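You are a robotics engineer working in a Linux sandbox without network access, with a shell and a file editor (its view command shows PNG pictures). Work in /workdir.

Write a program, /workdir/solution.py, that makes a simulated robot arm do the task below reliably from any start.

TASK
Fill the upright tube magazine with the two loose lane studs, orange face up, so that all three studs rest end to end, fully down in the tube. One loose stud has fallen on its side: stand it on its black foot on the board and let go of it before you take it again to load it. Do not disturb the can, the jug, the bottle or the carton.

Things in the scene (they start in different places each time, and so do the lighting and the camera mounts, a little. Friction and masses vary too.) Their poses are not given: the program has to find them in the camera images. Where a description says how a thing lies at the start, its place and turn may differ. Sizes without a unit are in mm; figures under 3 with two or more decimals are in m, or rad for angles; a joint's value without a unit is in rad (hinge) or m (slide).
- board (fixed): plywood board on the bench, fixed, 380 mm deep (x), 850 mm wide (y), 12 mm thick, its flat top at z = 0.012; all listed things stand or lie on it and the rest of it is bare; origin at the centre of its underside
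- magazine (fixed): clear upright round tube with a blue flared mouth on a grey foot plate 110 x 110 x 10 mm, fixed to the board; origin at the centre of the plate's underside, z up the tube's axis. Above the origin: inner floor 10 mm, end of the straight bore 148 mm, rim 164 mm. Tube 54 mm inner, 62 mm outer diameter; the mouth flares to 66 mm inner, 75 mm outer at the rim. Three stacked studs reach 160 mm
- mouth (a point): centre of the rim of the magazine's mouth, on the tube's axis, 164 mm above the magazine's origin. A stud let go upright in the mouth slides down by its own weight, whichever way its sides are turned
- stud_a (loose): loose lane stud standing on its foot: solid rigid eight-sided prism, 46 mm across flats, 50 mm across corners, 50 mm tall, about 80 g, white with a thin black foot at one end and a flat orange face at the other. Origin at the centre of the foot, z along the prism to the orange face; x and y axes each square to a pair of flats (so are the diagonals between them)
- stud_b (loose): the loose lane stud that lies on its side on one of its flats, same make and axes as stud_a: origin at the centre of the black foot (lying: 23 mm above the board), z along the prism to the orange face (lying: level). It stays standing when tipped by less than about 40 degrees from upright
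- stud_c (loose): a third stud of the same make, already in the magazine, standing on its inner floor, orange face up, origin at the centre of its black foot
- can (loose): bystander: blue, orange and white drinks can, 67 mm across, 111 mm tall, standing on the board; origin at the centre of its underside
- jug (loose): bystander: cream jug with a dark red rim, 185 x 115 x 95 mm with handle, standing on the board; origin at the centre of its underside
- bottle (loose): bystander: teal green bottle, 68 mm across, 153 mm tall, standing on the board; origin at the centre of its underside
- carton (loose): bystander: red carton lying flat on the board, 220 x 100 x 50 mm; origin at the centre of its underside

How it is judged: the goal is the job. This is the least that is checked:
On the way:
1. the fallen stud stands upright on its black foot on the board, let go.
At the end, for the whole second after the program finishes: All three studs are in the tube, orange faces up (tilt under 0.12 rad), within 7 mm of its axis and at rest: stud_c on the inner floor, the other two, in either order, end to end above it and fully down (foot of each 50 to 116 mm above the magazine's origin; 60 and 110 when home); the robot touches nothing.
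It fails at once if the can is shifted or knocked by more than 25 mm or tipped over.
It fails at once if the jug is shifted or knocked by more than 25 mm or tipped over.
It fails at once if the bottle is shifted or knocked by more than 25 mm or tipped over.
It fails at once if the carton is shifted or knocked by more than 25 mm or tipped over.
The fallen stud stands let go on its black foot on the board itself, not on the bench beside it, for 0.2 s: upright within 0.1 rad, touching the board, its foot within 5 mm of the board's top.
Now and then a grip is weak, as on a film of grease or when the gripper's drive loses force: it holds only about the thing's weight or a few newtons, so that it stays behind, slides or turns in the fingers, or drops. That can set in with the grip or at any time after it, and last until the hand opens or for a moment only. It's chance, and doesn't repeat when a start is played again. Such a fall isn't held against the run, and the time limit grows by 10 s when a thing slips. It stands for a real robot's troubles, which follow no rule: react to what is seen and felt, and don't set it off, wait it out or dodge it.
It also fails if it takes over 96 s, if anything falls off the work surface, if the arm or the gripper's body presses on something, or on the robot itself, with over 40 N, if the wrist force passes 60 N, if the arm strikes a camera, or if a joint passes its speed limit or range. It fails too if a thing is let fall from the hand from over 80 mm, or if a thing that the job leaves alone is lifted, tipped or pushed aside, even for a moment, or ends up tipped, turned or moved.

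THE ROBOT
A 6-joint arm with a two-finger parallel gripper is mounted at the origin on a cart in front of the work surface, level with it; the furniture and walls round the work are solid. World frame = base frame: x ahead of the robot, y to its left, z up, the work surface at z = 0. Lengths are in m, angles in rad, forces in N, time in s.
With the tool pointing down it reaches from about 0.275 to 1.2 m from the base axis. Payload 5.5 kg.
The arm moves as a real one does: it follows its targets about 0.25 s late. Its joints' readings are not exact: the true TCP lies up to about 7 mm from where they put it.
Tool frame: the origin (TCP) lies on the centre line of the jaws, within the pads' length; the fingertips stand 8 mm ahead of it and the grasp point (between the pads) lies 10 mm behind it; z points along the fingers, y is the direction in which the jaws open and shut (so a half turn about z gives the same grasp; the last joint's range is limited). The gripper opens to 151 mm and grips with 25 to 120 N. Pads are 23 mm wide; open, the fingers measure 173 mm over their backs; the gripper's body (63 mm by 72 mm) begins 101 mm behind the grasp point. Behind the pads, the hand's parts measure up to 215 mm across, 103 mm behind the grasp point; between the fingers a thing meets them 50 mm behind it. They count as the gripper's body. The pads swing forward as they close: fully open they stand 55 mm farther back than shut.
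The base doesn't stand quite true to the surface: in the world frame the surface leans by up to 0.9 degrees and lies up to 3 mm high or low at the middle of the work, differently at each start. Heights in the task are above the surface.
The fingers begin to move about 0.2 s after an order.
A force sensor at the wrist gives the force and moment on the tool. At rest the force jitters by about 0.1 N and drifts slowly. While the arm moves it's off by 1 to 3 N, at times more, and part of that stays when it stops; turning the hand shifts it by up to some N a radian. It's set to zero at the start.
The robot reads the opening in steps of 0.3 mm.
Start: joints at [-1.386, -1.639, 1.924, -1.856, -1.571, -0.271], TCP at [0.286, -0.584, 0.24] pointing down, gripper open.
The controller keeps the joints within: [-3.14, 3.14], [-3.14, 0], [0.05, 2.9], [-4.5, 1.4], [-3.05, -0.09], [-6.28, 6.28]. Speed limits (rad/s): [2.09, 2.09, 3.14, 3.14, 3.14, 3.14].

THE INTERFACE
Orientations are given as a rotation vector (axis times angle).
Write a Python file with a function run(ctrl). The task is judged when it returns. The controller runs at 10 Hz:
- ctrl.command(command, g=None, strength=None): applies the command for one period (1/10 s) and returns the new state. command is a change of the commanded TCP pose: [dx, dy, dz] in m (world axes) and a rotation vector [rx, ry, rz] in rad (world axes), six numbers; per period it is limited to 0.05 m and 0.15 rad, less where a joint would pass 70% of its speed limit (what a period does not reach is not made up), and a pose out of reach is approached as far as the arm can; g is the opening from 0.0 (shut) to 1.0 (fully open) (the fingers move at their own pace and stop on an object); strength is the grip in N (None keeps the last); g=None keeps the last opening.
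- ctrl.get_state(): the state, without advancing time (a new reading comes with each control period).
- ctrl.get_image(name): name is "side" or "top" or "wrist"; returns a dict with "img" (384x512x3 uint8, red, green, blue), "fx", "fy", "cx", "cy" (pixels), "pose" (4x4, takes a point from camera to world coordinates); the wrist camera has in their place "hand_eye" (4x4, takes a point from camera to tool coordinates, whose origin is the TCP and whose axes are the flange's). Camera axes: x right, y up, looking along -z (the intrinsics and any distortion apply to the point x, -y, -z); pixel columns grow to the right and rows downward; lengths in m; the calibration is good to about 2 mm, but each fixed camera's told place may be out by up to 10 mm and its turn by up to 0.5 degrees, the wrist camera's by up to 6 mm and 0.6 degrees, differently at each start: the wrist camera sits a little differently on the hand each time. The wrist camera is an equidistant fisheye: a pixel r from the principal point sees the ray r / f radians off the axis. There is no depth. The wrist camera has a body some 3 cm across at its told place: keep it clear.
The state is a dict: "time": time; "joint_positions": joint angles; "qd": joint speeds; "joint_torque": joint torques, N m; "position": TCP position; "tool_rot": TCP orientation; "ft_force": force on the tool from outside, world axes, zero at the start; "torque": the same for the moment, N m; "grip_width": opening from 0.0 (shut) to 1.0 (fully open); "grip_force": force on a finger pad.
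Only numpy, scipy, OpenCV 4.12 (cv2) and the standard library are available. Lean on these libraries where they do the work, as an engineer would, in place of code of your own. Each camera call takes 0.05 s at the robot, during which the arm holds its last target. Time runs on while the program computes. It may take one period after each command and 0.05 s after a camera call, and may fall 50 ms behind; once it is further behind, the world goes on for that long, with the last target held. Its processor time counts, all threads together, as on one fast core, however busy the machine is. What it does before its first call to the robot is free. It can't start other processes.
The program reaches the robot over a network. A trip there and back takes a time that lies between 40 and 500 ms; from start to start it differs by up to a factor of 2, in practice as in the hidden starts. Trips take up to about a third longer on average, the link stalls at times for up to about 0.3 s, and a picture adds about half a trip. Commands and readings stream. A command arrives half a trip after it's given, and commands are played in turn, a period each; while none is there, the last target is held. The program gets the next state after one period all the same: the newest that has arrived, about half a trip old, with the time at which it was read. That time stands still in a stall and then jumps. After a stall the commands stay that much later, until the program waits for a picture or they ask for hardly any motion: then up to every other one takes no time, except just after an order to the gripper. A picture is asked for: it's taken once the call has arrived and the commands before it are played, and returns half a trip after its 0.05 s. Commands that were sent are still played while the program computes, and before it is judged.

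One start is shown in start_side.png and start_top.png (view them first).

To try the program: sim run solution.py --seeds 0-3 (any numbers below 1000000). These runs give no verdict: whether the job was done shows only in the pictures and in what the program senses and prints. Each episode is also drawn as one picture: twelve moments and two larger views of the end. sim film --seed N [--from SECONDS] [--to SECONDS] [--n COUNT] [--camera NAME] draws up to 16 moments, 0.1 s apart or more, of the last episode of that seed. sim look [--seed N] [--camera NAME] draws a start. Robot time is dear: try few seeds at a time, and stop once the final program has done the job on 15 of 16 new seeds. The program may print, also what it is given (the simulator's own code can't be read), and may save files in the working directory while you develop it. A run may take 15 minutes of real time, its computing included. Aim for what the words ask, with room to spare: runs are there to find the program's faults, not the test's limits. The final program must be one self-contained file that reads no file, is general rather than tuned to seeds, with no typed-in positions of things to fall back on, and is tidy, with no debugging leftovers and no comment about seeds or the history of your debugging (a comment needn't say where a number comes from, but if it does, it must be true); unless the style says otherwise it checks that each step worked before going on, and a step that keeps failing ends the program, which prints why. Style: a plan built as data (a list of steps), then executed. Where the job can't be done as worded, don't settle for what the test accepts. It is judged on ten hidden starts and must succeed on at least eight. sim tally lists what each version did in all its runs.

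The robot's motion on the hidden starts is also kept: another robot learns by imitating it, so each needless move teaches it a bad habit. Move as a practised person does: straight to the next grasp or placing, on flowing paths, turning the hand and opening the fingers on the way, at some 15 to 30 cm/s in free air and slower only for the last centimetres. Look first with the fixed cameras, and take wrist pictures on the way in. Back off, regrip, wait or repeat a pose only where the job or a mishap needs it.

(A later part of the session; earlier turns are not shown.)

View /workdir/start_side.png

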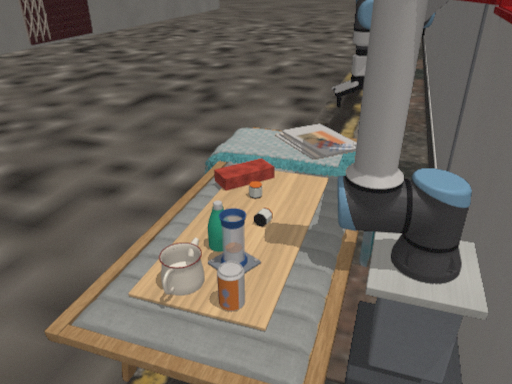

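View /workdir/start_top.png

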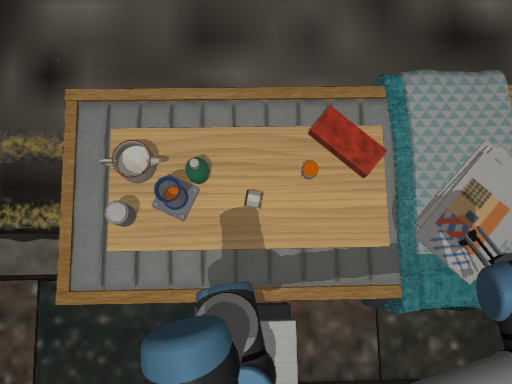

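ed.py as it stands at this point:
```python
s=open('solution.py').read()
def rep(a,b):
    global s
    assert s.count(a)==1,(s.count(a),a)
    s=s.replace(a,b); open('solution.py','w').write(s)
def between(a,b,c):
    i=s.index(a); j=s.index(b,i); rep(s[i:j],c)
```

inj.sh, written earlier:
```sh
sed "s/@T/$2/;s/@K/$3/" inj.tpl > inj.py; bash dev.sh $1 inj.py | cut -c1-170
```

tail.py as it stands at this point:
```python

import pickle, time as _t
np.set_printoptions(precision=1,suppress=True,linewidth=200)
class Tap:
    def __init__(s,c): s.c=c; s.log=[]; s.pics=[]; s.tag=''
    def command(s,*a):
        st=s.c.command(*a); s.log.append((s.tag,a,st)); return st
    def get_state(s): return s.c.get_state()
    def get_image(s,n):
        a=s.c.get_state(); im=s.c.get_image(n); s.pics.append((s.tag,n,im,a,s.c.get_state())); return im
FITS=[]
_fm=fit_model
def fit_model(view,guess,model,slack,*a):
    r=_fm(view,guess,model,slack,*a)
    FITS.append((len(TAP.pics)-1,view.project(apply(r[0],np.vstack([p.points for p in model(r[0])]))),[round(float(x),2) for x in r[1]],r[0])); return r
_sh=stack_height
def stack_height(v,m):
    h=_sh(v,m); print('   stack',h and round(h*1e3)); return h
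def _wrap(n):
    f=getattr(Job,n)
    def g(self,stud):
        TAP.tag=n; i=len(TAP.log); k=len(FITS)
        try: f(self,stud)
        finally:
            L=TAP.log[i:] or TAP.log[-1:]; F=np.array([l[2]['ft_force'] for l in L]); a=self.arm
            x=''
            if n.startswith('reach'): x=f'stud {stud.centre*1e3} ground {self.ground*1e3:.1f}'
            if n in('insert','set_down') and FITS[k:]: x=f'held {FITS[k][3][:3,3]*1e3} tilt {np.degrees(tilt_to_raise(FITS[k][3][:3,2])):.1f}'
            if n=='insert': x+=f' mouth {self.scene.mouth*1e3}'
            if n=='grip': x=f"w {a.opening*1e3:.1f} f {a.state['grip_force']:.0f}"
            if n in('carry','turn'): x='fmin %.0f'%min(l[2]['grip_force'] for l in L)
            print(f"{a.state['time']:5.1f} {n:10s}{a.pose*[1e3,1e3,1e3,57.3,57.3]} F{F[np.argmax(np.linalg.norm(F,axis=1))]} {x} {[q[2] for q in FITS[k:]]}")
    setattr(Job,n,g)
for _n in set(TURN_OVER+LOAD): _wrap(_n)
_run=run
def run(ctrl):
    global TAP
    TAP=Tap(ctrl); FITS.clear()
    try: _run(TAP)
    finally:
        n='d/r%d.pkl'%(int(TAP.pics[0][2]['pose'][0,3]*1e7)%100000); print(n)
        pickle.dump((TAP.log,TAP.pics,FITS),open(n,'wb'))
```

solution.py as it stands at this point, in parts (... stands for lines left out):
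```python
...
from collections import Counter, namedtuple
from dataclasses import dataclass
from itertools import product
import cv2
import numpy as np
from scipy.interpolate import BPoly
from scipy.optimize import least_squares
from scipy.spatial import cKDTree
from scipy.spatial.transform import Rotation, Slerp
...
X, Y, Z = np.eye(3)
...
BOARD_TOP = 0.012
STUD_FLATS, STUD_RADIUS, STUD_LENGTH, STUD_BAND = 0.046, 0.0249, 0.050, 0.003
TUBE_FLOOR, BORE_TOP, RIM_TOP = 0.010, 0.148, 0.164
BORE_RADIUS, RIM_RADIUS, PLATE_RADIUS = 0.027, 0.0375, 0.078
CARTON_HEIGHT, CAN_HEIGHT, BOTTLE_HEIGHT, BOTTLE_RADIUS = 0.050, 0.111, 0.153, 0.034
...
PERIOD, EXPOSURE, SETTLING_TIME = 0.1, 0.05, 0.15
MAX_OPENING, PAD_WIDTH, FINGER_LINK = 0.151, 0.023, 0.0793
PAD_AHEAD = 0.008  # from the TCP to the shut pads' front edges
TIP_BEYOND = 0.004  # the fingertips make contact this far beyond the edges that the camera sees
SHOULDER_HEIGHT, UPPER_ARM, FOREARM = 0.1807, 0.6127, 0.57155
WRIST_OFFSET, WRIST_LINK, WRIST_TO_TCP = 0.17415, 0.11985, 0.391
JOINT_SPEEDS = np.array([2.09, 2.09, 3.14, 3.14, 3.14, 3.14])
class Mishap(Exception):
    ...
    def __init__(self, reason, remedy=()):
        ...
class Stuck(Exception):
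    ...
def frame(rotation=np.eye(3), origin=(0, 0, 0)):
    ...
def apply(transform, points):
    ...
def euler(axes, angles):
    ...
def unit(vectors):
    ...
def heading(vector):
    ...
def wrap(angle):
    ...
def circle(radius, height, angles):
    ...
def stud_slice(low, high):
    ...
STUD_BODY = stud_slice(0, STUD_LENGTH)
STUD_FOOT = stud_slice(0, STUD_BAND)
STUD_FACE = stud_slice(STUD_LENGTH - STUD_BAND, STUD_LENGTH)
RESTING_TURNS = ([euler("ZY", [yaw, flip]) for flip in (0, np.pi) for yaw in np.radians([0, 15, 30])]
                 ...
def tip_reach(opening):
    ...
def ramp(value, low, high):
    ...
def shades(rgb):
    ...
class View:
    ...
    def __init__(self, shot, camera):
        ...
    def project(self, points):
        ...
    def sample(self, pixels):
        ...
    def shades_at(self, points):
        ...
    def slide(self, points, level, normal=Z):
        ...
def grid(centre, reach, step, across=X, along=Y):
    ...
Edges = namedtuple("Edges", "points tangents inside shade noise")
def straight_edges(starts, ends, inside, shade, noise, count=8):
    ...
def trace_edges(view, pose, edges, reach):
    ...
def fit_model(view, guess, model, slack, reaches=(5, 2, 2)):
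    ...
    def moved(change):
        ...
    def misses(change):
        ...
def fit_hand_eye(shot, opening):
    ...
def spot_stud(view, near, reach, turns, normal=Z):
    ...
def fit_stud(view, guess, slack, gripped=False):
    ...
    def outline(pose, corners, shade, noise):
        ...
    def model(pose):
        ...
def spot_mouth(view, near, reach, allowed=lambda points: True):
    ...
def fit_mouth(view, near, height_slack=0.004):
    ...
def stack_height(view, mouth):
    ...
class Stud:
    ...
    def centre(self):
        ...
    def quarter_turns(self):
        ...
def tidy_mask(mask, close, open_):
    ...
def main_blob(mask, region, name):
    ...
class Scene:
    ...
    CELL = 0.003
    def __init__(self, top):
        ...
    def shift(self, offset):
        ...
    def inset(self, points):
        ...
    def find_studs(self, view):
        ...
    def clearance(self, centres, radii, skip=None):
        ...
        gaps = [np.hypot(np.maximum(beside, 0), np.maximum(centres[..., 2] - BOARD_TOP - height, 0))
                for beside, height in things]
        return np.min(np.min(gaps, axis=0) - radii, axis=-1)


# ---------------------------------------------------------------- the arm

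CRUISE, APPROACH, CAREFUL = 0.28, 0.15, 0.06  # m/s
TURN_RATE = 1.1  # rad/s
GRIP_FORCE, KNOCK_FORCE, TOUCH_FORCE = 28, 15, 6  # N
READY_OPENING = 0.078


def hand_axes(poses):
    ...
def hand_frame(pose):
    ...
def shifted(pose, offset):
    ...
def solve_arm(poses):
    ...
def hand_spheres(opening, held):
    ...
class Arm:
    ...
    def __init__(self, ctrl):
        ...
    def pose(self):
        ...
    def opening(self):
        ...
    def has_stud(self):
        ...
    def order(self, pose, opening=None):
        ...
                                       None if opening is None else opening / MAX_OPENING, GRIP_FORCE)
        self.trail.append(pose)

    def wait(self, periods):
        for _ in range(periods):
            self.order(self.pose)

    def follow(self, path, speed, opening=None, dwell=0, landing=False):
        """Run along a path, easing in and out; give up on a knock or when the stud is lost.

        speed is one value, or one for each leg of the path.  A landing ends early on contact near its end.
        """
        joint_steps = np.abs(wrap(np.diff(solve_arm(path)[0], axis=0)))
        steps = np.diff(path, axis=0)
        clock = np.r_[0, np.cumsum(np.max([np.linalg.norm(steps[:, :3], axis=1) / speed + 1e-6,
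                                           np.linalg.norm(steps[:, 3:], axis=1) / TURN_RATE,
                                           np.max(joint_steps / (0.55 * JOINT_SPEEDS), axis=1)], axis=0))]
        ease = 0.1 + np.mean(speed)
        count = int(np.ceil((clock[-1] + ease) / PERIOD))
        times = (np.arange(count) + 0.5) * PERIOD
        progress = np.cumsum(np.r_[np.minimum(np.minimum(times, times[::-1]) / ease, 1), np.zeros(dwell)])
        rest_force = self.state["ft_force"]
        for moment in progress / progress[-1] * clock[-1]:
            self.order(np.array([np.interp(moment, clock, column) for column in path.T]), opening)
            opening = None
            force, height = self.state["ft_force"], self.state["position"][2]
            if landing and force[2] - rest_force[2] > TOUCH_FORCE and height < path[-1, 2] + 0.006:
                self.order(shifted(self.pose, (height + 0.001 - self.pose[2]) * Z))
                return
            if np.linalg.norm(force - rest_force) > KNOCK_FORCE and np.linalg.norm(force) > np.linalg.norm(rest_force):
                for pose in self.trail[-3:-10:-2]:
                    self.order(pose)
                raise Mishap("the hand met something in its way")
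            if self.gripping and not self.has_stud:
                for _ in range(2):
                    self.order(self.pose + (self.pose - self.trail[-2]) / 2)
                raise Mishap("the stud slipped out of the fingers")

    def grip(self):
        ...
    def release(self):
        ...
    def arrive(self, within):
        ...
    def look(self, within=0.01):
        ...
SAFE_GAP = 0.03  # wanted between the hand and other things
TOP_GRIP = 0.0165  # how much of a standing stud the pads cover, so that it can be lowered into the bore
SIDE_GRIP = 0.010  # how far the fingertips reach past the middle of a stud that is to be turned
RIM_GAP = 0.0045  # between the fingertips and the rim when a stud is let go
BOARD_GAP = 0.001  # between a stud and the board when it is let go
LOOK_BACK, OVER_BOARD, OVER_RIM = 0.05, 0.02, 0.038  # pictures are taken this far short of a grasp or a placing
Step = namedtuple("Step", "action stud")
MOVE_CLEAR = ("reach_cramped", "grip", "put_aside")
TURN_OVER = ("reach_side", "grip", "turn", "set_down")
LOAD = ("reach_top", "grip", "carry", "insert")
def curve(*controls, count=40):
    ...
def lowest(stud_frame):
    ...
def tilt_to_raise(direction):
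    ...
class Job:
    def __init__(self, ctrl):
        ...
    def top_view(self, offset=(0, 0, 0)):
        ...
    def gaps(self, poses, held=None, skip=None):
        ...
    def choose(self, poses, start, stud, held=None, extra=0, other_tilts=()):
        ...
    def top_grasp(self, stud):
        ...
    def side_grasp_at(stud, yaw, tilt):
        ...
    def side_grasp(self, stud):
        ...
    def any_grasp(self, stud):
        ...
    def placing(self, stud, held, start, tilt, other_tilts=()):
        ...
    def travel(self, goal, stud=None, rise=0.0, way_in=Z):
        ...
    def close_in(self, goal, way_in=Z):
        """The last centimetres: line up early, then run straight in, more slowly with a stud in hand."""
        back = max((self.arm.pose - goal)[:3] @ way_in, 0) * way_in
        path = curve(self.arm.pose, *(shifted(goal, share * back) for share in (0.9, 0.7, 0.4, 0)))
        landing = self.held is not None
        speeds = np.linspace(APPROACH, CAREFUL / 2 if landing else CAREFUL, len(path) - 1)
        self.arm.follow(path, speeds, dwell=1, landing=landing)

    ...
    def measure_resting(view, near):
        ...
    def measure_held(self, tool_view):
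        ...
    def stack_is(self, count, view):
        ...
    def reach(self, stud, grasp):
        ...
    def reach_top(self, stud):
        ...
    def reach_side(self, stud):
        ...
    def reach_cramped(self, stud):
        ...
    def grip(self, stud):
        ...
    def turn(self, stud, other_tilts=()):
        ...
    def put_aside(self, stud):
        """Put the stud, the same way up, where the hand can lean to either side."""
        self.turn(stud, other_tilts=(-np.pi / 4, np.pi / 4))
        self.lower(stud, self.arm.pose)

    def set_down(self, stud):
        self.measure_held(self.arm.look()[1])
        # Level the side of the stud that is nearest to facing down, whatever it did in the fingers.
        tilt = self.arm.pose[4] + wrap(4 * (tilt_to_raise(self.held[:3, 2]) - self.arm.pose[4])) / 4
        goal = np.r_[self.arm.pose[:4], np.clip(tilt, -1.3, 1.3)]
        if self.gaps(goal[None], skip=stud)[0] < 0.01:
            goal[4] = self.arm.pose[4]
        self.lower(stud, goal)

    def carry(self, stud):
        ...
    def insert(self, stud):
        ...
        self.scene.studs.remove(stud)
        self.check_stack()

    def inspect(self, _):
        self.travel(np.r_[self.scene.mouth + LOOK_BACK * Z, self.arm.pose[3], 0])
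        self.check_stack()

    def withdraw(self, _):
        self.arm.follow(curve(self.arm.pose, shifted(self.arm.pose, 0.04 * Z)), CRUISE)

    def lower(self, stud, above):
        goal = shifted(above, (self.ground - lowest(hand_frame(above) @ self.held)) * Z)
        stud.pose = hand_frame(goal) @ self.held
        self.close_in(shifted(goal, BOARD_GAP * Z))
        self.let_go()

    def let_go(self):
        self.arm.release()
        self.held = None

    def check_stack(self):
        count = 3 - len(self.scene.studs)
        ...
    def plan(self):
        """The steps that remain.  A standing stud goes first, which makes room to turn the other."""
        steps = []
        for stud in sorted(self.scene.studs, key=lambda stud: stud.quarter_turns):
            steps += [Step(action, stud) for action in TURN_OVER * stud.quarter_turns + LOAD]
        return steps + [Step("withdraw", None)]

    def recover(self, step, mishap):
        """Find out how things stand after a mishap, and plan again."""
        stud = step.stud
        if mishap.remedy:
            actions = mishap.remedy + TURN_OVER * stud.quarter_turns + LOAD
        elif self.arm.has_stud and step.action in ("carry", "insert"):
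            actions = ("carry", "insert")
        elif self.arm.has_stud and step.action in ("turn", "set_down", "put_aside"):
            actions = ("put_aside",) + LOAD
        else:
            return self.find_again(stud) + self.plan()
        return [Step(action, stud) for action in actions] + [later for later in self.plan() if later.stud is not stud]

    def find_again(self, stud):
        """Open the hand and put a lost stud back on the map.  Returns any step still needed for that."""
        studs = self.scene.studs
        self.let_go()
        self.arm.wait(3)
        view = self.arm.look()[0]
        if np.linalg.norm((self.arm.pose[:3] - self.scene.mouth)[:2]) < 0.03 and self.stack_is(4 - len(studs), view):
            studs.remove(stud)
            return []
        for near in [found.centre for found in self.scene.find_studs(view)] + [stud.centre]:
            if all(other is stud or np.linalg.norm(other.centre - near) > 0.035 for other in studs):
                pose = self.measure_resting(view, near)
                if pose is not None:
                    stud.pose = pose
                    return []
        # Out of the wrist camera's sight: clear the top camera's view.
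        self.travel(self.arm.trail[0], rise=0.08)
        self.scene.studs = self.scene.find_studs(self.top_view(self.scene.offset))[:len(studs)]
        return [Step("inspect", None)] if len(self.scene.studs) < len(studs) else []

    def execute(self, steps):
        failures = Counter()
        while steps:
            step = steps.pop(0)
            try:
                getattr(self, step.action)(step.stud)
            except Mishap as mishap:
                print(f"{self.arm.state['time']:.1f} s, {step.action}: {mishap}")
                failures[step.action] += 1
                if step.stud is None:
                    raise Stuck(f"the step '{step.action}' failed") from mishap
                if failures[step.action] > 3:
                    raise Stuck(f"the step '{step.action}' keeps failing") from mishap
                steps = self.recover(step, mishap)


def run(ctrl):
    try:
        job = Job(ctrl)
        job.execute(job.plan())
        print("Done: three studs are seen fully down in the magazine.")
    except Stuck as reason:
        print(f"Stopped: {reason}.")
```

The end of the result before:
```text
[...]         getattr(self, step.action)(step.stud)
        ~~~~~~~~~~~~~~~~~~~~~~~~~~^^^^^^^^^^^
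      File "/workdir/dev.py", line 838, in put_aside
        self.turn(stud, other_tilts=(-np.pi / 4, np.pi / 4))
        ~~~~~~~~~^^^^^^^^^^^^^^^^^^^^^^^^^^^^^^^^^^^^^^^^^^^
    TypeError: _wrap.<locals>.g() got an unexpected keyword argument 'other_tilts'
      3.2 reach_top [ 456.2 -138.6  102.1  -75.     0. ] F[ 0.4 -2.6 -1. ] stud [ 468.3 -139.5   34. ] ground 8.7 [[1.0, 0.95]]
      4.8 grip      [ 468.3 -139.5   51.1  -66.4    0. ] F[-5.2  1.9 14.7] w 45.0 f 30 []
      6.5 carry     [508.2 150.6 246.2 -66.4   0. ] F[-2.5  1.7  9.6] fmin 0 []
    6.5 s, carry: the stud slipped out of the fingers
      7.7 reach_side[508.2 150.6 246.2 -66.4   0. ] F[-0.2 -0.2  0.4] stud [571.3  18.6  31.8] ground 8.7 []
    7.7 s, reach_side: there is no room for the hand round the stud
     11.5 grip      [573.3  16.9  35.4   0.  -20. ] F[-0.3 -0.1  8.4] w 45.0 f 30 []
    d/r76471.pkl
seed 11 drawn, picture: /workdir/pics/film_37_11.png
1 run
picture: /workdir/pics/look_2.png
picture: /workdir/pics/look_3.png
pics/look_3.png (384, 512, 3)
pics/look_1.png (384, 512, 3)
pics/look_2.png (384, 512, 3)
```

```bash
cd /workdir; sed -i 's/def g(self,stud):/def g(self,stud,**kw):/;s/try: f(self,stud)/try: f(self,stud,**kw)/;s/set(TURN_OVER+LOAD)/set(TURN_OVER+LOAD+MOVE_CLEAR)/' tail.py
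python3 - <<'E'
from ed import *
between('    def recover(','    def find_again','''    def recover(self, step, mishap):
        """The steps that put a mishap right; the rest is planned anew after them."""
        if mishap.remedy:
            actions = mishap.remedy
        elif self.arm.has_stud and step.action in ("carry", "insert"):
            actions = ("carry", "insert")
        elif self.arm.has_stud and step.action in ("turn", "set_down", "put_aside"):
            actions = ("put_aside",)
        else:
            actions = self.find_again(step.stud)
        return [Step(action, step.stud) for action in actions]

''')
rep('Returns any step still','Returns any action still')
rep('[Step("inspect", None)] if','["inspect"] if')
between('    def execute(','\n\ndef run','''    def execute(self, steps):
        failures = Counter()
        while steps[0].action != "withdraw":
            step = steps.pop(0)
            try:
                getattr(self, step.action)(step.stud)
            except Mishap as mishap:
                print(f"{self.arm.state['time']:.1f} s, {step.action}: {mishap}")
                failures[step.action] += 1
                if failures[step.action] > 3 or step.stud not in self.scene.studs:
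                    raise Stuck(f"the step '{step.action}' does not work: {mishap}") from mishap
                steps = self.recover(step, mishap)
            steps = steps or self.plan()
        self.withdraw()
''')
rep('def withdraw(self, _):','def withdraw(self):')
rep('except Stuck as reason','except (Mishap, Stuck) as reason')
E
bash inj.sh 11 carry 9; wc -l solution.py
mkdir -p lk; for i in $(seq 100 163); do for c in top wrist; do f=$(sim look --seed $i --camera $c | sed 's/picture: //'); cp $f lk/${c}_$i.png; done; done
cat > t8.py <<'E'
from solution import *
import solution,pickle
np.set_printoptions(precision=1,suppress=True,linewidth=200)
o=solution.spot_stud;M=[]
def sp(*a):
    r=o(*a);M.append(round(r[1],2));return r
solution.spot_stud=sp
fm=solution.fit_model;Q=[]
def f(*a):
    r=fm(*a);Q.append(round(r[1][0],2));return r
solution.fit_model=f
s,im=pickle.load(open('d/s1.pkl','rb'));T=[]
for i in range(100,164):
    M.clear()
    for c in('top','wrist'): im[c]['img']=cv2.imread(f'lk/{c}_{i}.png')[...,::-1].copy()
    I=im['top']['img'][...,::-1].copy()
    try:
        h=fit_hand_eye(im['wrist'],.1509); v=View(im['top'],im['top']['pose']);S=Scene(v)
        print(i,(h-im['wrist']['hand_eye'])[:3,3]*1e3,Q[-1],sorted(M)[:3],S.half_size*2e3,[x.quarter_turns for x in S.studs])
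        P=lambda p:tuple(int(x) for x in v.project(p)+.5)
        for x in S.studs: cv2.line(I,P(x.centre),P(x.centre+.07*x.pose[:3,2]),(0,0,255),1)
        cv2.circle(I,P(S.mouth),2,(0,255,0),-1);cv2.circle(I,P(np.r_[S.bottle[:2],.165]),2,(0,0,255),-1)
    except Stuck as e: print(i,e)
    T.append(I[100:275,90:420])
T+=[T[0]*0]*2
cv2.imwrite('a.png',np.vstack([np.hstack(T[i:i+6]) for i in range(0,66,6)]))
E
python3 t8.py
```

View /workdir/a.png

```text
seed 11: ran (45.81 s, 0.66 s of it while the program computed)
  peaks (forces smoothed over 0.04 s; joint_speed as a share of its limit): {'wrist_N': 50.62, 'joint_speed': 0.52}
  printed:
      3.2 reach_top [ 456.2 -138.6  102.1  -75.     0. ] F[-2.2 -1.  -1.3] stud [ 468.3 -139.5   33.9] ground 8.7 [[1.0, 0.96]]
      4.8 grip      [ 468.3 -139.5   51.   -66.4    0. ] F[-5.8  1.4 14.9] w 45.0 f 30 []
      6.5 carry     [508.2 150.6 246.2 -66.4   0. ] F[-2.5  1.5  9.7] fmin 0 []
    6.5 s, carry: the stud slipped out of the fingers
      7.7 reach_side[508.2 150.6 246.2 -66.4   0. ] F[-0.1 -0.2  0.3] stud [572.4  22.2  30.7] ground 8.7 []
    7.7 s, reach_side: there is no room for the hand round the stud
      9.9 reach_cramped[555.3  20.6  79.7   5.4 -20. ] F[-1.3 -2.1  0.7] stud [575.1  20.6  33.3] ground 9.3 [[0.83, 0.84]]
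     11.5 grip      [575.1  20.6  35.3   4.2 -20. ] F[-0.9  0.2 10.1] w 45.0 f 30 []
     12.9 turn      [495.1  20.6  55.3 -55.8 -20. ] F[-2.   0.1  6.5] fmin 10 []
     14.0 put_aside [495.1  20.6  36.3 -55.8 -20. ] F[-12.7   5.1  51. ]  []
     15.9 reach_side[496.5  18.5  35.9 -55.8  45. ] F[-0.3 -1.7 -0.7] stud [494.9  21.7  34. ] ground 10.5 [[1.0, 0.74]]
     17.0 grip      [494.4  22.5  33.  -54.7  45. ] F[-1.5 -0.8  9.3] w 45.3 f 28 []
     18.9 turn      [494.4  22.5  54.9 -54.7 -45. ] F[-0.5 -1.   5. ] fmin 28 []
     20.4 set_down  [494.4  22.5  35.8 -54.7 -44. ] F[-1.2  0.9 -1.4] held [ 0.1  0.4 -1. ] tilt -44.1 [[1.0, 0.98], [1.0, 1.0]]
     21.9 reach_top [493.7  22.7  57.7 -54.8   0. ] F[ 1.2 -1.6 -0. ] stud [490.9  23.8  34.1] ground 8.9 [[1.0, 0.99]]
     23.0 grip      [490.9  23.8  51.2 -54.1   0. ] F[-9.1 -0.8 29.2] w 45.0 f 30 []
     24.7 carry     [523.3 259.9 255.2 -54.1   0. ] F[-0.9  0.2  6.4] fmin 29 []
       stack 116
     27.2 insert    [525.  264.3 183.3 -54.1   0. ] F[-0.3 -1.3 -1.4] held [-0.4  0.4 18.4] tilt -0.1 mouth [525.4 264.1 172.2] [[1.0, 0.21], [1.0, 0.19], [0.6], [0.82]]
     30.6 reach_side[ 451.9 -384.7   68.3  -72.    45. ] F[ 3.7 -0.4  0. ] stud [ 439.6 -349.8   35.1] ground 11.6 [[1.0, 0.76]]
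     32.1 grip      [ 439.3 -348.9   34.1  -73.7   45. ] F[-0.6 -0.3  9.9] w 45.3 f 29 []
     34.1 turn      [ 439.3 -388.9   56.1  -73.7  -45. ] F[ 0.2 -1.1  6.2] fmin 29 []
     35.6 set_down  [ 439.3 -388.9   35.4  -73.7  -43.9] F[-1.3  0.5 -0.8] held [ 0.7  0.5 -2.9] tilt -44.0 [[1.0, 0.98], [1.0, 0.96]]
     37.3 reach_top [ 438.4 -387.5   59.1  -73.1    0. ] F[ 0.5 -3.1 -0.5] stud [ 436.6 -384.7   36.3] ground 11.2 [[1.0, 1.0]]
     38.3 grip      [ 436.6 -384.7   53.4  -73.     0. ] F[-5.   2.9 11.3] w 45.0 f 30 []
     41.3 carry     [525.4 264.1 252.4 -73.    0. ] F[-0.9  0.6  5.2] fmin 29 []
       stack 161
     43.8 insert    [525.6 264.4 183.8 -73.    0. ] F[ 0.   1.6 -1.2] held [ 0.3  0.4 18. ] tilt 0.9 mouth [525.7 264.6 172.2] [[1.0, 0.0], [1.0, 0.0], [0.57], [0.82]]
    Done: three studs are seen fully down in the magazine.
    d/r76471.pkl
seed 11 drawn, picture: /workdir/pics/film_38_11.png
1 run
964 solution.py
100 [ 4.3 -1.6  1.9] 0.97 [0.03, 0.1, 0.71] [839.1 373.6] [0, 1]
101 [ 3.4 -1.   3. ] 0.97 [0.03, 0.05, 0.53] [829.  367.9] [0, 1]
102 [-1.2 -0.4 -4.1] 0.88 [0.02, 0.12, 0.97] [372.8 836.1] [0, 1]
103 [ 3.3 -4.1  1.1] 0.88 [0.01, 0.08, 0.55] [834.6 370.6] [0, 1]
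104 [3.4 0.  2.7] 0.91 [0.02, 0.05, 0.51] [849. 378.] [0, 1]
105 [-0.3 -5.5  1.7] 0.91 [0.03, 0.06, 0.48] [371.6 834.6] [0, 1]
106 [ 0.3 -1.6  2.4] 0.94 [0.02, 0.05, 0.55] [847.5 374.1] [0, 1]
107 [ 0.9 -1.3 -1.5] 0.94 [0.02, 0.04, 0.51] [369. 837.] [0, 1]
108 [ 5.3 -1.1 -1.9] 0.97 [0.02, 0.05, 0.52] [845.1 375.6] [0, 1]
109 [-1.2 -7.7  1.8] 0.94 [0.01, 0.05, 0.43] [850.5 376.5] [0, 1]
110 [ 3.7 -0.9  4. ] 0.91 [0.02, 0.09, 0.48] [841.3 372.9] [0, 1]
111 [ 2.5 -1.4  1.3] 0.94 [0.03, 0.05, 0.58] [849. 381.] [0, 1]
112 [-0.2 -3.9  2. ] 0.91 [0.01, 0.09, 0.52] [837. 372.] [0, 1]
113 [-4.7 -2.7  1.1] 0.94 [0.02, 0.08, 0.56] [827.9 370.9] [0, 1]
114 [ 3.  -0.8 -2.2] 0.91 [0.01, 0.07, 0.58] [839.8 374.2] [0, 1]
115 [-1.3 -0.6 -5.8] 0.91 [0.03, 0.09, 0.51] [838.4 372.4] [0, 1]
116 [-4.1  1.2 -0.9] 0.94 [0.01, 0.11, 0.85] [848.4 377.2] [0, 1]
117 [-1.2 -2.  -4.4] 0.94 [0.03, 0.07, 0.58] [831.6 372. ] [0, 1]
118 [ 0.5  0.1 -0.9] 0.91 [0.01, 0.07, 0.54] [831.  369.6] [0, 1]
119 [ 6.5 -3.6  4.5] 0.91 [0.02, 0.05, 0.51] [370.1 834.7] [0, 1]
120 [-0.1  1.5 -1. ] 0.94 [0.02, 0.04, 0.53] [836.8 372.8] [0, 1]
121 [-3.  -4.2  2.6] 0.91 [0.02, 0.06, 0.82] [826.  367.7] [0, 1]
122 [ 2.9 -2.3 -2.5] 0.94 [0.03, 0.27, 0.73] [846. 375.] [0, 1]
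123 [ 1.5 -0.1  3.2] 0.97 [0.01, 0.07, 0.57] [838.8 373.6] [0, 1]
124 [ 4.5 -1.  -1. ] 0.91 [0.01, 0.07, 0.5] [837.8 370.8] [0, 1]
125 [ 0.5 -3.1  1.5] 0.94 [0.05, 0.11, 0.43] [839.4 377.5] [0, 1]
126 [1.8 0.7 0.7] 0.94 [0.02, 0.05, 0.58] [843. 375.] [0, 1]
127 [ 2.9  1.4 -1.9] 0.94 [0.03, 0.06, 0.54] [841.2 375.9] [0, 1]
128 [-3.5 -4.9  0.5] 0.91 [0.01, 0.06, 0.57] [375.4 840.8] [0, 1]
129 [ 3.5  1.1 -1. ] 0.91 [0.01, 0.06, 0.57] [848.8 378.2] [0, 1]
130 [ 3.8 -5.8  0.2] 0.88 [0.02, 0.05, 0.62] [834. 372.] [0, 1]
131 [-1.6  1.5 -1.3] 0.94 [0.03, 0.06, 0.49] [831.3 369.4] [0, 1]
132 [ 0.5 -3.2  2.8] 0.97 [0.02, 0.07, 0.51] [836.1 374. ] [0, 1]
133 [-3.6 -1.4  2.4] 0.94 [0.02, 0.06, 0.44] [369. 834.] [0, 1]
134 [-2.1  2.1 -2.1] 0.97 [0.01, 0.08, 0.59] [846.6 378.2] [0, 1]
135 [ 2.9  1.1 -4.5] 0.97 [0.04, 0.12] [830.4 370. ] [0, 1]
136 [-0.5  3.9 -2.1] 0.94 [0.03, 0.07, 0.54] [828.6 369.4] [0, 1]
137 [-4.8 -3.7 -0.3] 0.94 [0.02, 0.04, 0.53] [372. 843.] [0, 1]
138 [-1.5  6.4  0.6] 0.94 [0.04, 0.1, 0.53] [838.3 372.1] [0, 1]
139 [ 3.1 -0.5  3.9] 0.88 [0.01, 0.05, 0.53] [836.4 371.7] [0, 1]
140 [0.2 0.8 2.7] 0.97 [0.02, 0.04, 0.53] [846.1 376.6] [0, 1]
141 [ 3.8 -2.9  5.4] 0.97 [0.03, 0.08, 0.56] [844.9 376. ] [0, 1]
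142 [ 4.6 -2.5  2.1] 0.97 [0.03, 0.06, 0.85] [846.9 375.5] [0, 1]
143 [ 2.6 -1.2 -3. ] 0.91 [0.03, 0.15, 0.52] [828. 369.] [0, 1]
144 [ 0.  -0.9 -5.4] 0.97 [0.05, 0.12, 0.54] [837.1 373.3] [0, 1]
145 [ 3.4 -1.6  5.8] 0.94 [0.02, 0.04, 0.47] [834.1 372.4] [0, 1]
146 [ 3.7 -7.7  1.3] 0.94 [0.01, 0.09, 0.63] [828. 369.] [0, 1]
147 [ 1.7 -1.6 -4.2] 0.91 [0.01, 0.09, 0.5] [840. 372.] [0, 1]
148 [-2.9 -0.8  1.6] 0.97 [0.02, 0.07, 0.53] [835.1 371.2] [0, 1]
149 [1.  0.9 6. ] 0.88 [0.01, 0.06, 0.58] [838.  372.8] [0, 1]
150 [ 1.3 -1.4 -2.6] 0.97 [0.02, 0.05, 0.54] [836.7 371.1] [0, 1]
151 [2.2 2.4 3.7] 0.97 [0.03, 0.2, 0.5] [841.6 375.4] [0, 1]
152 [-2.  -4.2  4.5] 0.91 [0.02, 0.05, 0.59] [845.4 377.8] [0, 1]
153 [-0.4 -2.8  2.4] 0.88 [0.01, 0.09, 0.87] [842.  373.5] [0, 1]
154 [1.  1.1 0.8] 0.94 [0.01, 0.06, 0.56] [837.9 372.6] [0, 1]
155 [ 3.5 -0.8 -3. ] 0.94 [0.01, 0.07, 0.55] [846.9 377.5] [0, 1]
156 [ 3.5 -2.7 -0.8] 0.91 [0.02, 0.08, 0.54] [834.6 369.8] [0, 1]
157 [ 0.9  2.4 -0.1] 0.94 [0.02, 0.05, 0.54] [837.8 371.4] [0, 1]
158 [ 2.8 -4.8  2.1] 0.88 [0.02, 0.09, 0.53] [836.9 371.4] [0, 1]
159 [-2.1  2.7 -3.8] 0.91 [0.02, 0.06, 0.5] [369. 834.] [0, 1]
160 [ 0.3 -2.8  4.8] 0.94 [0.01, 0.12, 0.52] [834.5 370.8] [0, 1]
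161 [-0.1 -1.9 -2.4] 0.94 [0.01, 0.04, 0.5] [374.6 840.2] [0, 1]
162 [-4.8  0.6 -1.9] 0.94 [0.03, 0.05, 0.54] [829.1 368.9] [0, 1]
163 [ 2.6 -0.2 -1.7] 0.91 [0.02, 0.04, 0.5] [372.6 843.3] [0, 1]
```

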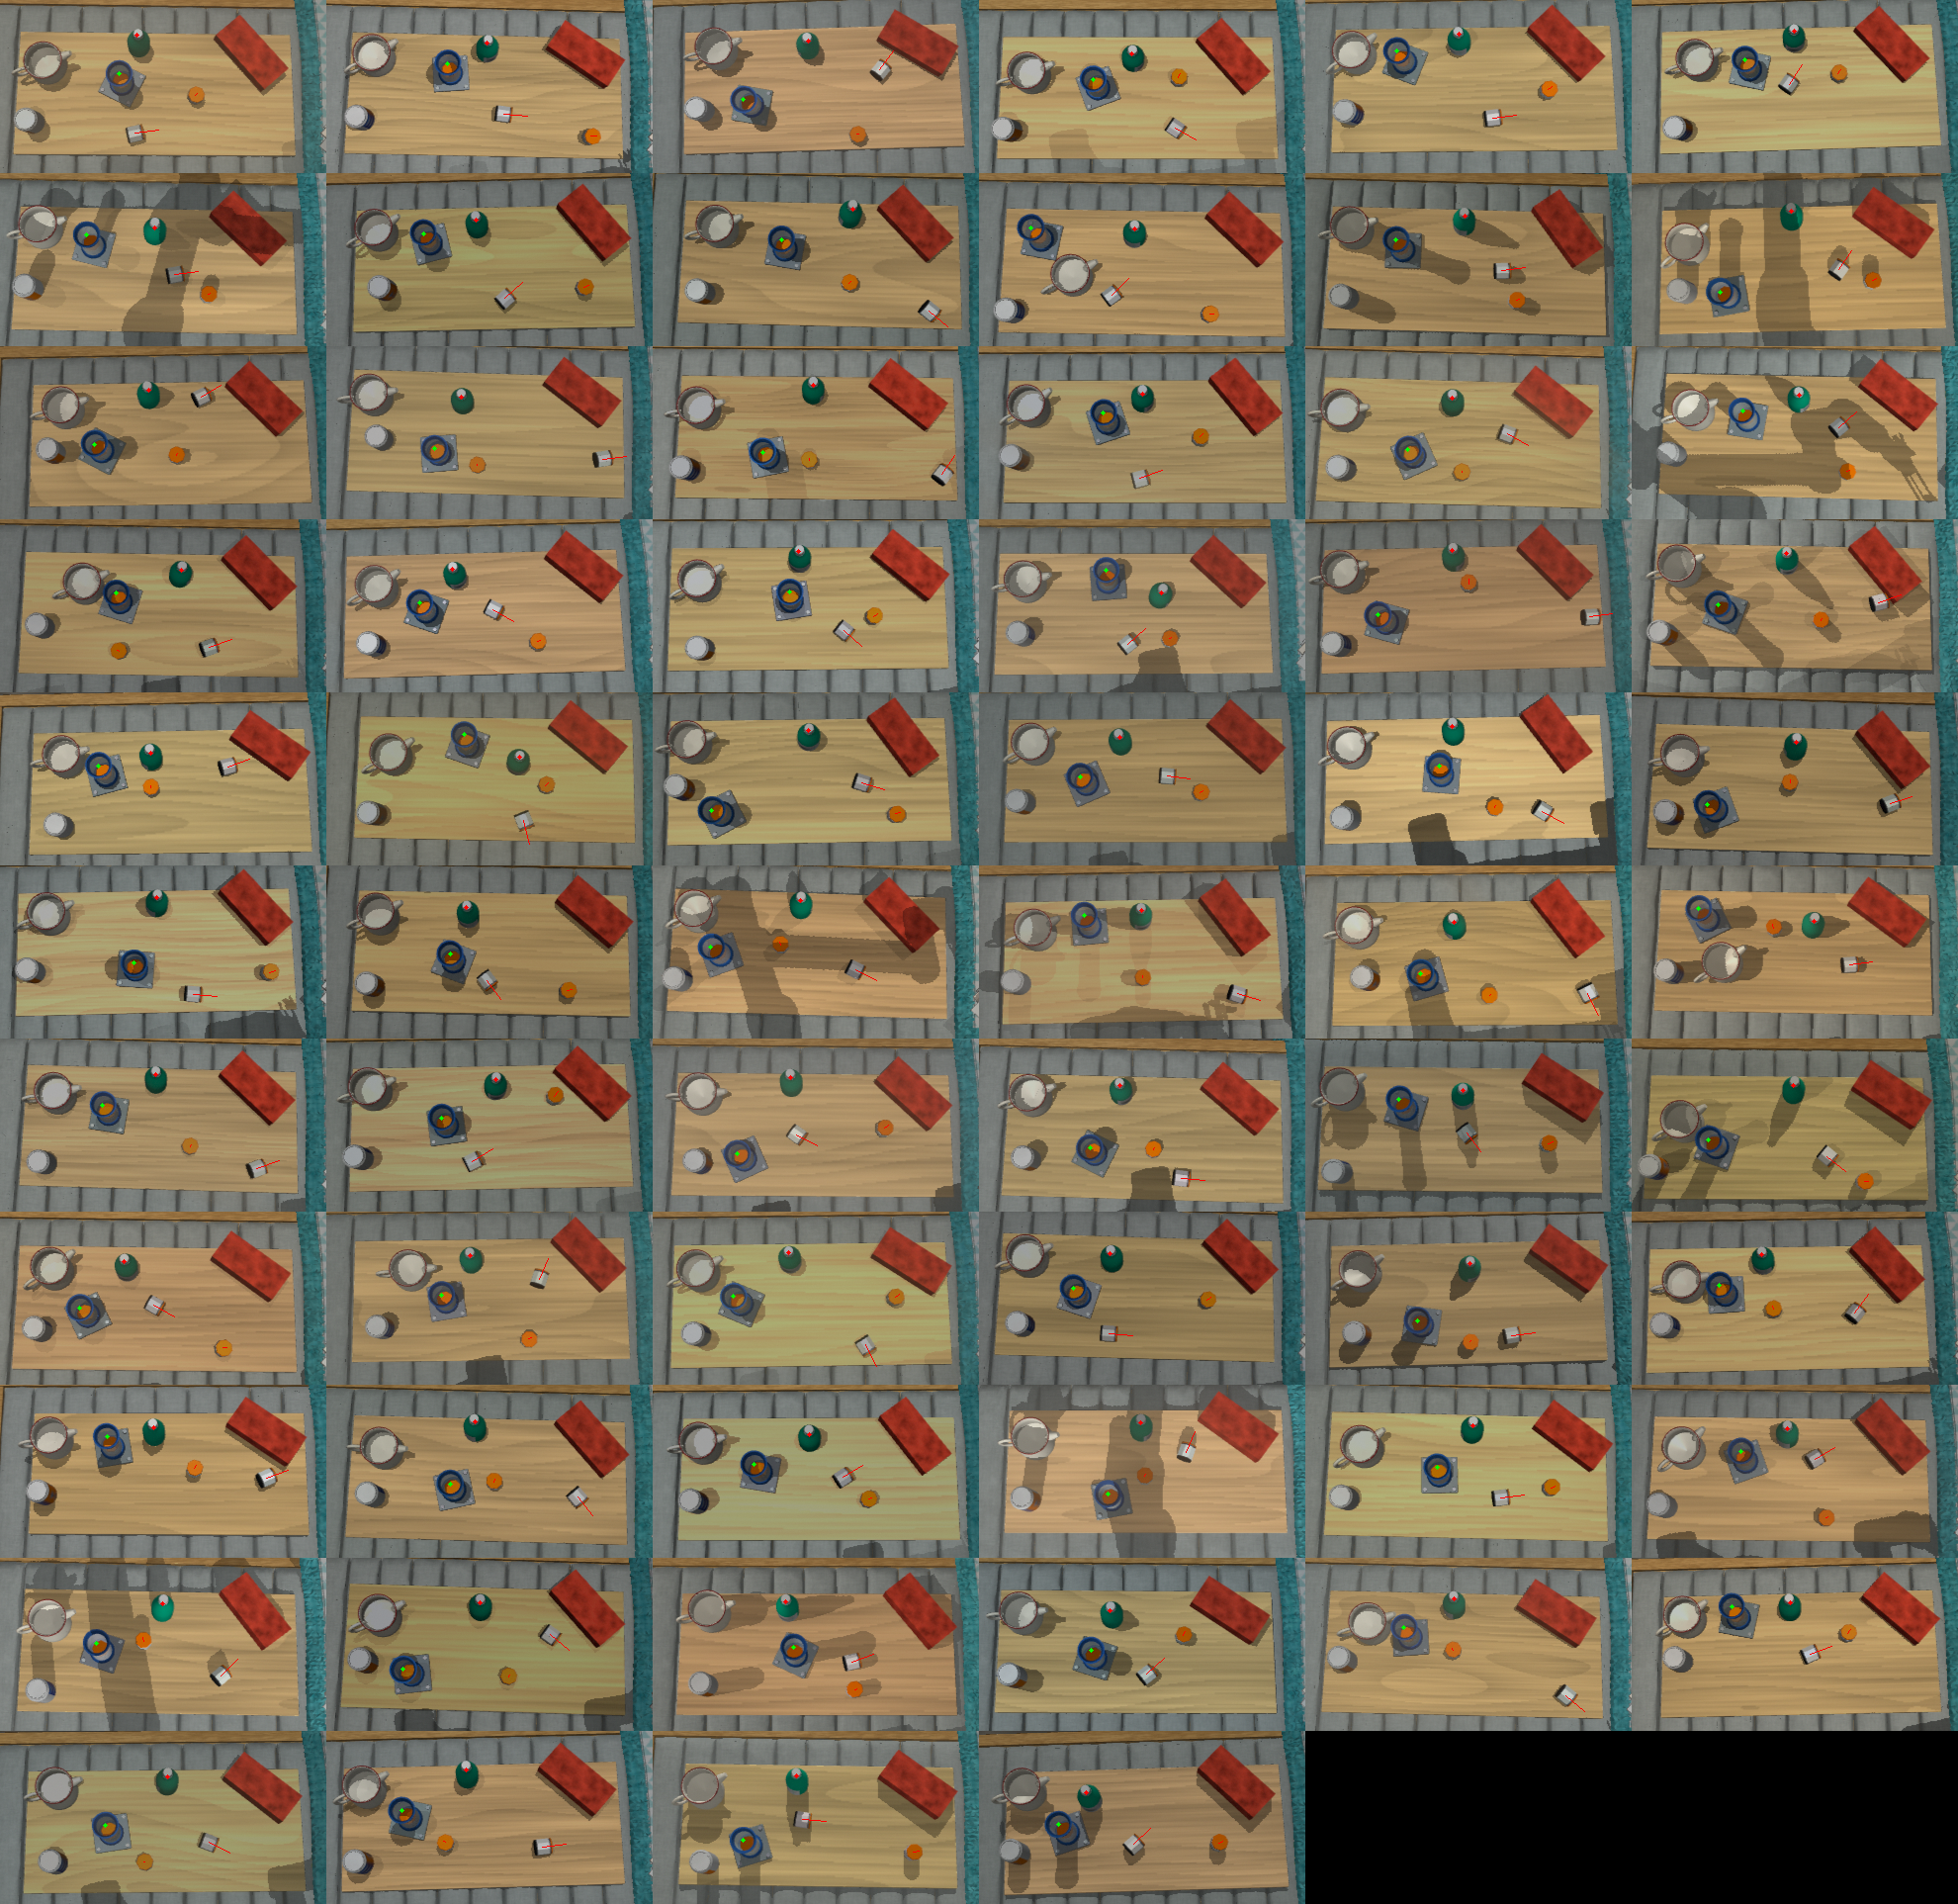

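```bash
cd /workdir; python3 - <<'E'
from ed import *
rep('CAREFUL = 0.28, 0.15, 0.06','CAREFUL, CREEP = 0.28, 0.15, 0.06, 0.012')
rep('dwell=0, landing=False):','dwell=0, landing=0.0):')
rep('A landing ends early on contact near its end.','Contact from below within the distance\n        landing of the path\'s end is no knock: the move just ends there.')
rep('path[-1, 2] + 0.006:','path[-1, 2] + landing:')
rep('landing = self.held is not None','landing = 0.0 if self.held is None else 0.006')
rep('''        self.lower(stud, self.arm.pose)
''','''        self.arm.arrive(0.005)
        self.arm.follow(curve(self.arm.pose, shifted(self.arm.pose, -OVER_BOARD * Z)), CREEP, landing=2 * OVER_BOARD)
        stud.pose = hand_frame(self.arm.pose) @ self.held
        self.let_go()
''')
rep('where the hand can lean to either side."""','where the hand can lean to either side, feeling for the board."""')
between('    def lower(','    def let_go','')
rep('''        self.lower(stud, goal)
''','''        goal[2] += self.ground - lowest(hand_frame(goal) @ self.held)
        stud.pose = hand_frame(goal) @ self.held
        self.close_in(shifted(goal, BOARD_GAP * Z))
        self.let_go()
''')
E
cat > t9.py <<'E'
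from solution import *
import pickle,time
np.set_printoptions(precision=0,suppress=True,linewidth=200)
s,im=pickle.load(open('d/s1.pkl','rb'));T=[]
class C:
    get_state=lambda _:s
    get_image=lambda _,n:im[n]
for i in range(100,164):
    for c in('top','wrist'): im[c]['img']=cv2.imread(f'lk/{c}_{i}.png')[...,::-1].copy()
    j=Job(C());a=j.arm;o=[]
    v=j.top_view();b=[x for x in j.scene.studs if x.quarter_turns][0];p=v.project(b.centre);q=v.project(b.centre+.045*b.pose[:3,2])
    I=cv2.resize(cv2.getRectSubPix(im['top']['img'],(32,32),tuple(p))[...,::-1],None,fx=5,fy=5,interpolation=2);cv2.circle(I,tuple(((q-p)*5+80).astype(int).tolist()),3,(0,0,255),-1);cv2.putText(I,str(i),(0,12),0,.45,(0,0,0));T.append(I)
    j.scene.shift(np.r_[[.55,-.023]-j.scene.board[:2,3],0])
    def fol(path,sp,*x,**k):
        g=j.gaps(path,j.held,cur); o.append('%d/%d'%(min(g.min()*1e3,99),(path[:,2].max()-max(path[0,2],path[-1,2]))*1e3)); a.trail.append(path[-1])
    a.follow=fol;a.look=lambda **k:(None,None);j.measure_resting=lambda v,n:cur.pose.copy()
    try:
      for st in j.plan()[:-1]:
        cur=st.stud
        if st.action=='grip': a.trail.append(j.grasp);j.held=np.linalg.inv(hand_frame(j.grasp))@cur.pose;o.append('G%d'%min(99,j.gaps(j.grasp[None],skip=cur)[0]*1e3))
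        elif st.action=='insert': a.trail.append(shifted(a.pose,-.067*Z));j.held=None;j.scene.studs.remove(cur)
        elif st.action=='set_down': a.trail.append(shifted(a.pose,-.02*Z));cur.pose=hand_frame(a.pose)@j.held;j.held=None;o.append(str(np.r_[j.grasp[3:]*57.3,(a.pose-j.grasp)[[0,1,3]]*[1e3,1e3,57.3]]))
        else: getattr(j,st.action)(cur)
    except (Stuck,Mishap) as e: o.append(str(e))
    print(i,*o)
cv2.imwrite('a.png',np.vstack([np.hstack(T[i:i+8]) for i in range(0,64,8)]))
E
python3 t9.py
```

View /workdir/a.png

```text
100 99/0 G99 28/10 11/57 G34 48/7 [-84.  45.   0.   0.   0.] 32/0 G45 29/22
101 99/0 G85 28/7 11/24 G85 34/7 [-96.  45.   0.   0.   0.] 29/0 G84 29/10
102 99/0 G99 28/7 11/16 G20 20/7 [-36.  35.   0.   0. -20.] 48/0 G45 29/7
103 38/0 G38 27/14 11/24 G99 43/10 [-120.   45.  -40.    0.    0.] 31/0 G99 28/7
104 77/0 G62 28/7 11/24 G59 59/7 [-84.  45.   0.   0.   0.] 99/0 G99 29/7
105 65/0 G65 28/7 11/16 G9 there is no clear path for the hand
106 64/0 G47 26/7 11/29 G27 27/10 [-84.  45. -40.   0.   0.] 55/0 G58 29/7
107 72/0 G53 28/7 11/29 G62 62/7 [-48.  45.   0.   0. -20.] 99/0 G99 28/7
108 90/0 G90 28/10 11/24 G99 74/7 [-132.   45.    0.    0.    0.] 59/0 G94 29/7
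109 99/0 G99 28/7 6/14 G4 4/12 [-48.  45. -40. -40. -20.] 28/0 G49 28/25
110 57/0 G39 25/14 11/29 G26 26/7 [-84.  45.   0.   0.   0.] 54/0 G72 29/7
111 56/0 G37 25/10 11/7 G26 26/7 [-36.  45.   0.   0. -20.] 94/0 G95 29/7
112 77/0 G77 28/10 11/15 G24 21/7 [-60.  35.   0.   0.  20.] 27/0 G53 27/31
113 53/0 G34 9/8 11/7 G32 45/7 [-84.  45.   0.   0.   0.] 40/0 G44 29/7
114 48/0 G39 14/25 11/9 G53 66/7 [-36.  45.   0.   0.  40.] 99/0 G99 29/7
115 95/0 G95 26/7 11/52 G70 78/7 [-72.  45.   0.   0.   0.] 56/0 G75 28/9
116 49/0 G43 27/21 11/7 G36 39/12 [-120.   45.  -40.  -40.   20.] 31/0 G62 29/7
117 60/0 G40 28/7 11/29 G26 26/7 [-48.  45.   0.   0.   0.] 30/0 G33 27/31
118 39/0 G37 26/21 11/24 G31 31/10 [-72.  45.  40.   0.   0.] 77/0 G78 28/7
119 92/0 G71 28/7 11/9 G98 28/10 [-120.   45.    0.  -40.  -40.] 28/0 G88 26/7
120 70/0 G56 27/10 11/24 G93 45/10 [-132.   45.    0.  -40.  -20.] 31/0 G99 28/10
121 43/0 G36 27/27 11/32 G22 there is no clear path for the hand
122 33/0 G6 6/7 11/24 G31 42/12 [-84.  45. -40.  40.   0.] 36/0 G44 29/7
123 92/0 G92 28/7 there is no room for the hand round the stud
124 11/0 G4 4/17 11/32 G6 11/79 [-72.  15.   0.  40. -60.] 26/0 G38 26/15
125 49/0 G27 25/124 11/32 G99 37/13 [-168.   15.    0.  -80.  -80.] 27/0 G85 26/25
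126 63/0 G43 28/7 11/9 G36 43/10 [-108.   45.  -40.    0.    0.] 47/0 G87 28/7
127 50/0 G28 27/7 11/24 G41 40/12 [-96.  45. -40. -40.   0.] 28/0 G99 29/7
128 77/0 G66 26/9 11/24 G66 68/7 [-120.   45.    0.    0.    0.] 53/0 G70 28/7
129 25/0 G18 18/7 11/11 G4 there is no clear path for the hand
130 53/0 G33 28/7 11/24 G88 45/14 [-96.  45.  40. -80.  20.] 34/0 G99 27/7
131 99/0 G99 28/7 11/29 G23 5/13 [-144.   25.    0.  -80.  -40.] 35/0 G65 27/9
132 39/0 G42 25/8 11/24 G73 38/7 [-120.   45.    0.    0.    0.] 27/0 G91 28/7
133 64/0 G64 28/10 11/24 G57 61/7 [-108.   45.    0.    0.    0.] 44/0 G56 28/7
134 99/0 G92 28/9 11/9 G99 41/7 [-156.   45.    0.    0.    0.] 24/0 G91 29/7
135 32/9 G33 28/10 11/51 G38 37/7 [-84.  45.   0.   0.   0.] 31/0 G54 29/27
136 93/0 G99 28/7 11/9 G47 64/7 [-72.  45.   0.   0. -20.] 74/0 G72 28/7
137 53/0 G33 13/25 11/27 G9 20/10 [-60.  45.   0. -40. -20.] 26/0 G49 28/22
138 85/0 G69 28/7 11/9 G50 35/7 [-120.   45.    0.    0.    0.] 21/0 G41 28/22
139 53/0 G33 25/19 11/9 G99 36/7 [-96.  45.   0.   0.   0.] 24/0 G99 28/7
140 86/0 G66 25/7 11/12 G45 34/13 [-144.   45.  -80.    0.   40.] 38/0 G73 26/7
141 60/0 G40 28/7 11/24 G99 53/10 [-132.   45.  -40.    0.    0.] 44/0 G99 29/7
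142 99/0 G99 28/7 11/24 G78 38/14 [-120.   45.  -40.  -80.   20.] 27/0 G99 29/7
143 99/0 G99 28/7 11/16 G32 32/7 [-24.  35.   0.   0. -20.] 76/0 G82 28/7
144 52/0 G31 28/7 11/9 G99 99/7 [-156.   45.    0.    0.    0.] 87/0 G99 29/7
145 99/0 G84 28/7 11/52 G34 35/10 [-96.  45.   0. -40.  20.] 30/0 G57 25/19
146 42/0 G39 27/21 11/24 G67 39/7 [-84.  45.   0.   0.   0.] 27/0 G99 28/7
147 33/0 G33 26/21 11/24 G22 22/10 [-36.  45.  40.   0. -20.] 67/0 G65 29/7
148 46/0 G46 28/14 11/27 G1 there is no clear path for the hand
149 32/0 G31 10/8 11/24 G33 40/10 [ 36. -45. -40.   0.   0.] 38/0 G58 28/7
150 58/0 G41 26/10 11/12 G26 26/7 [-60.  45.   0.   0.   0.] 33/0 G34 27/7
151 38/0 G35 9/8 11/15 G28 29/10 [-24.  35.   0. -40. -20.] 25/0 G55 28/7
152 94/0 G76 28/7 11/29 G47 47/10 [-84.  45. -40.   0.   0.] 49/0 G99 29/10
153 99/0 G84 28/7 11/51 G20 26/90 [-60.  45. -40.   0.   0.] 24/0 G24 27/10
154 29/0 G23 14/25 11/24 G26 26/10 [-48.  45.  40.   0. -20.] 91/0 G89 28/7
155 99/0 G99 28/7 11/8 G7 17/10 [-132.   15.    0.   40.  -20.] 23/0 G48 28/7
156 59/0 G42 12/10 11/29 G26 26/10 [-72.  45. -40.   0.   0.] 33/0 G70 25/8
157 60/0 G40 28/7 11/28 G31 31/10 [-48.  45. -40.   0. -20.] 34/0 G64 25/8
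158 25/0 G25 26/26 11/24 G99 79/7 [-132.   45.    0.    0.    0.] 61/0 G87 29/7
159 78/0 G72 25/14 11/51 G30 30/7 [-72.  45.   0.   0.   0.] 32/0 G32 26/10
160 27/0 G27 25/9 11/9 G99 61/10 [-120.   45.  -40.    0.    0.] 51/0 G99 28/7
161 55/0 G44 20/25 11/7 G63 63/7 [-84.  45.   0.   0.   0.] 99/0 G99 29/7
162 99/0 G88 28/7 11/9 G18 27/12 [-96.  45. -40. -40. -20.] 26/0 G59 29/9
163 95/0 G76 28/7 11/29 G59 54/10 [-48.  45.  40.   0.   0.] 46/0 G47 28/9
```

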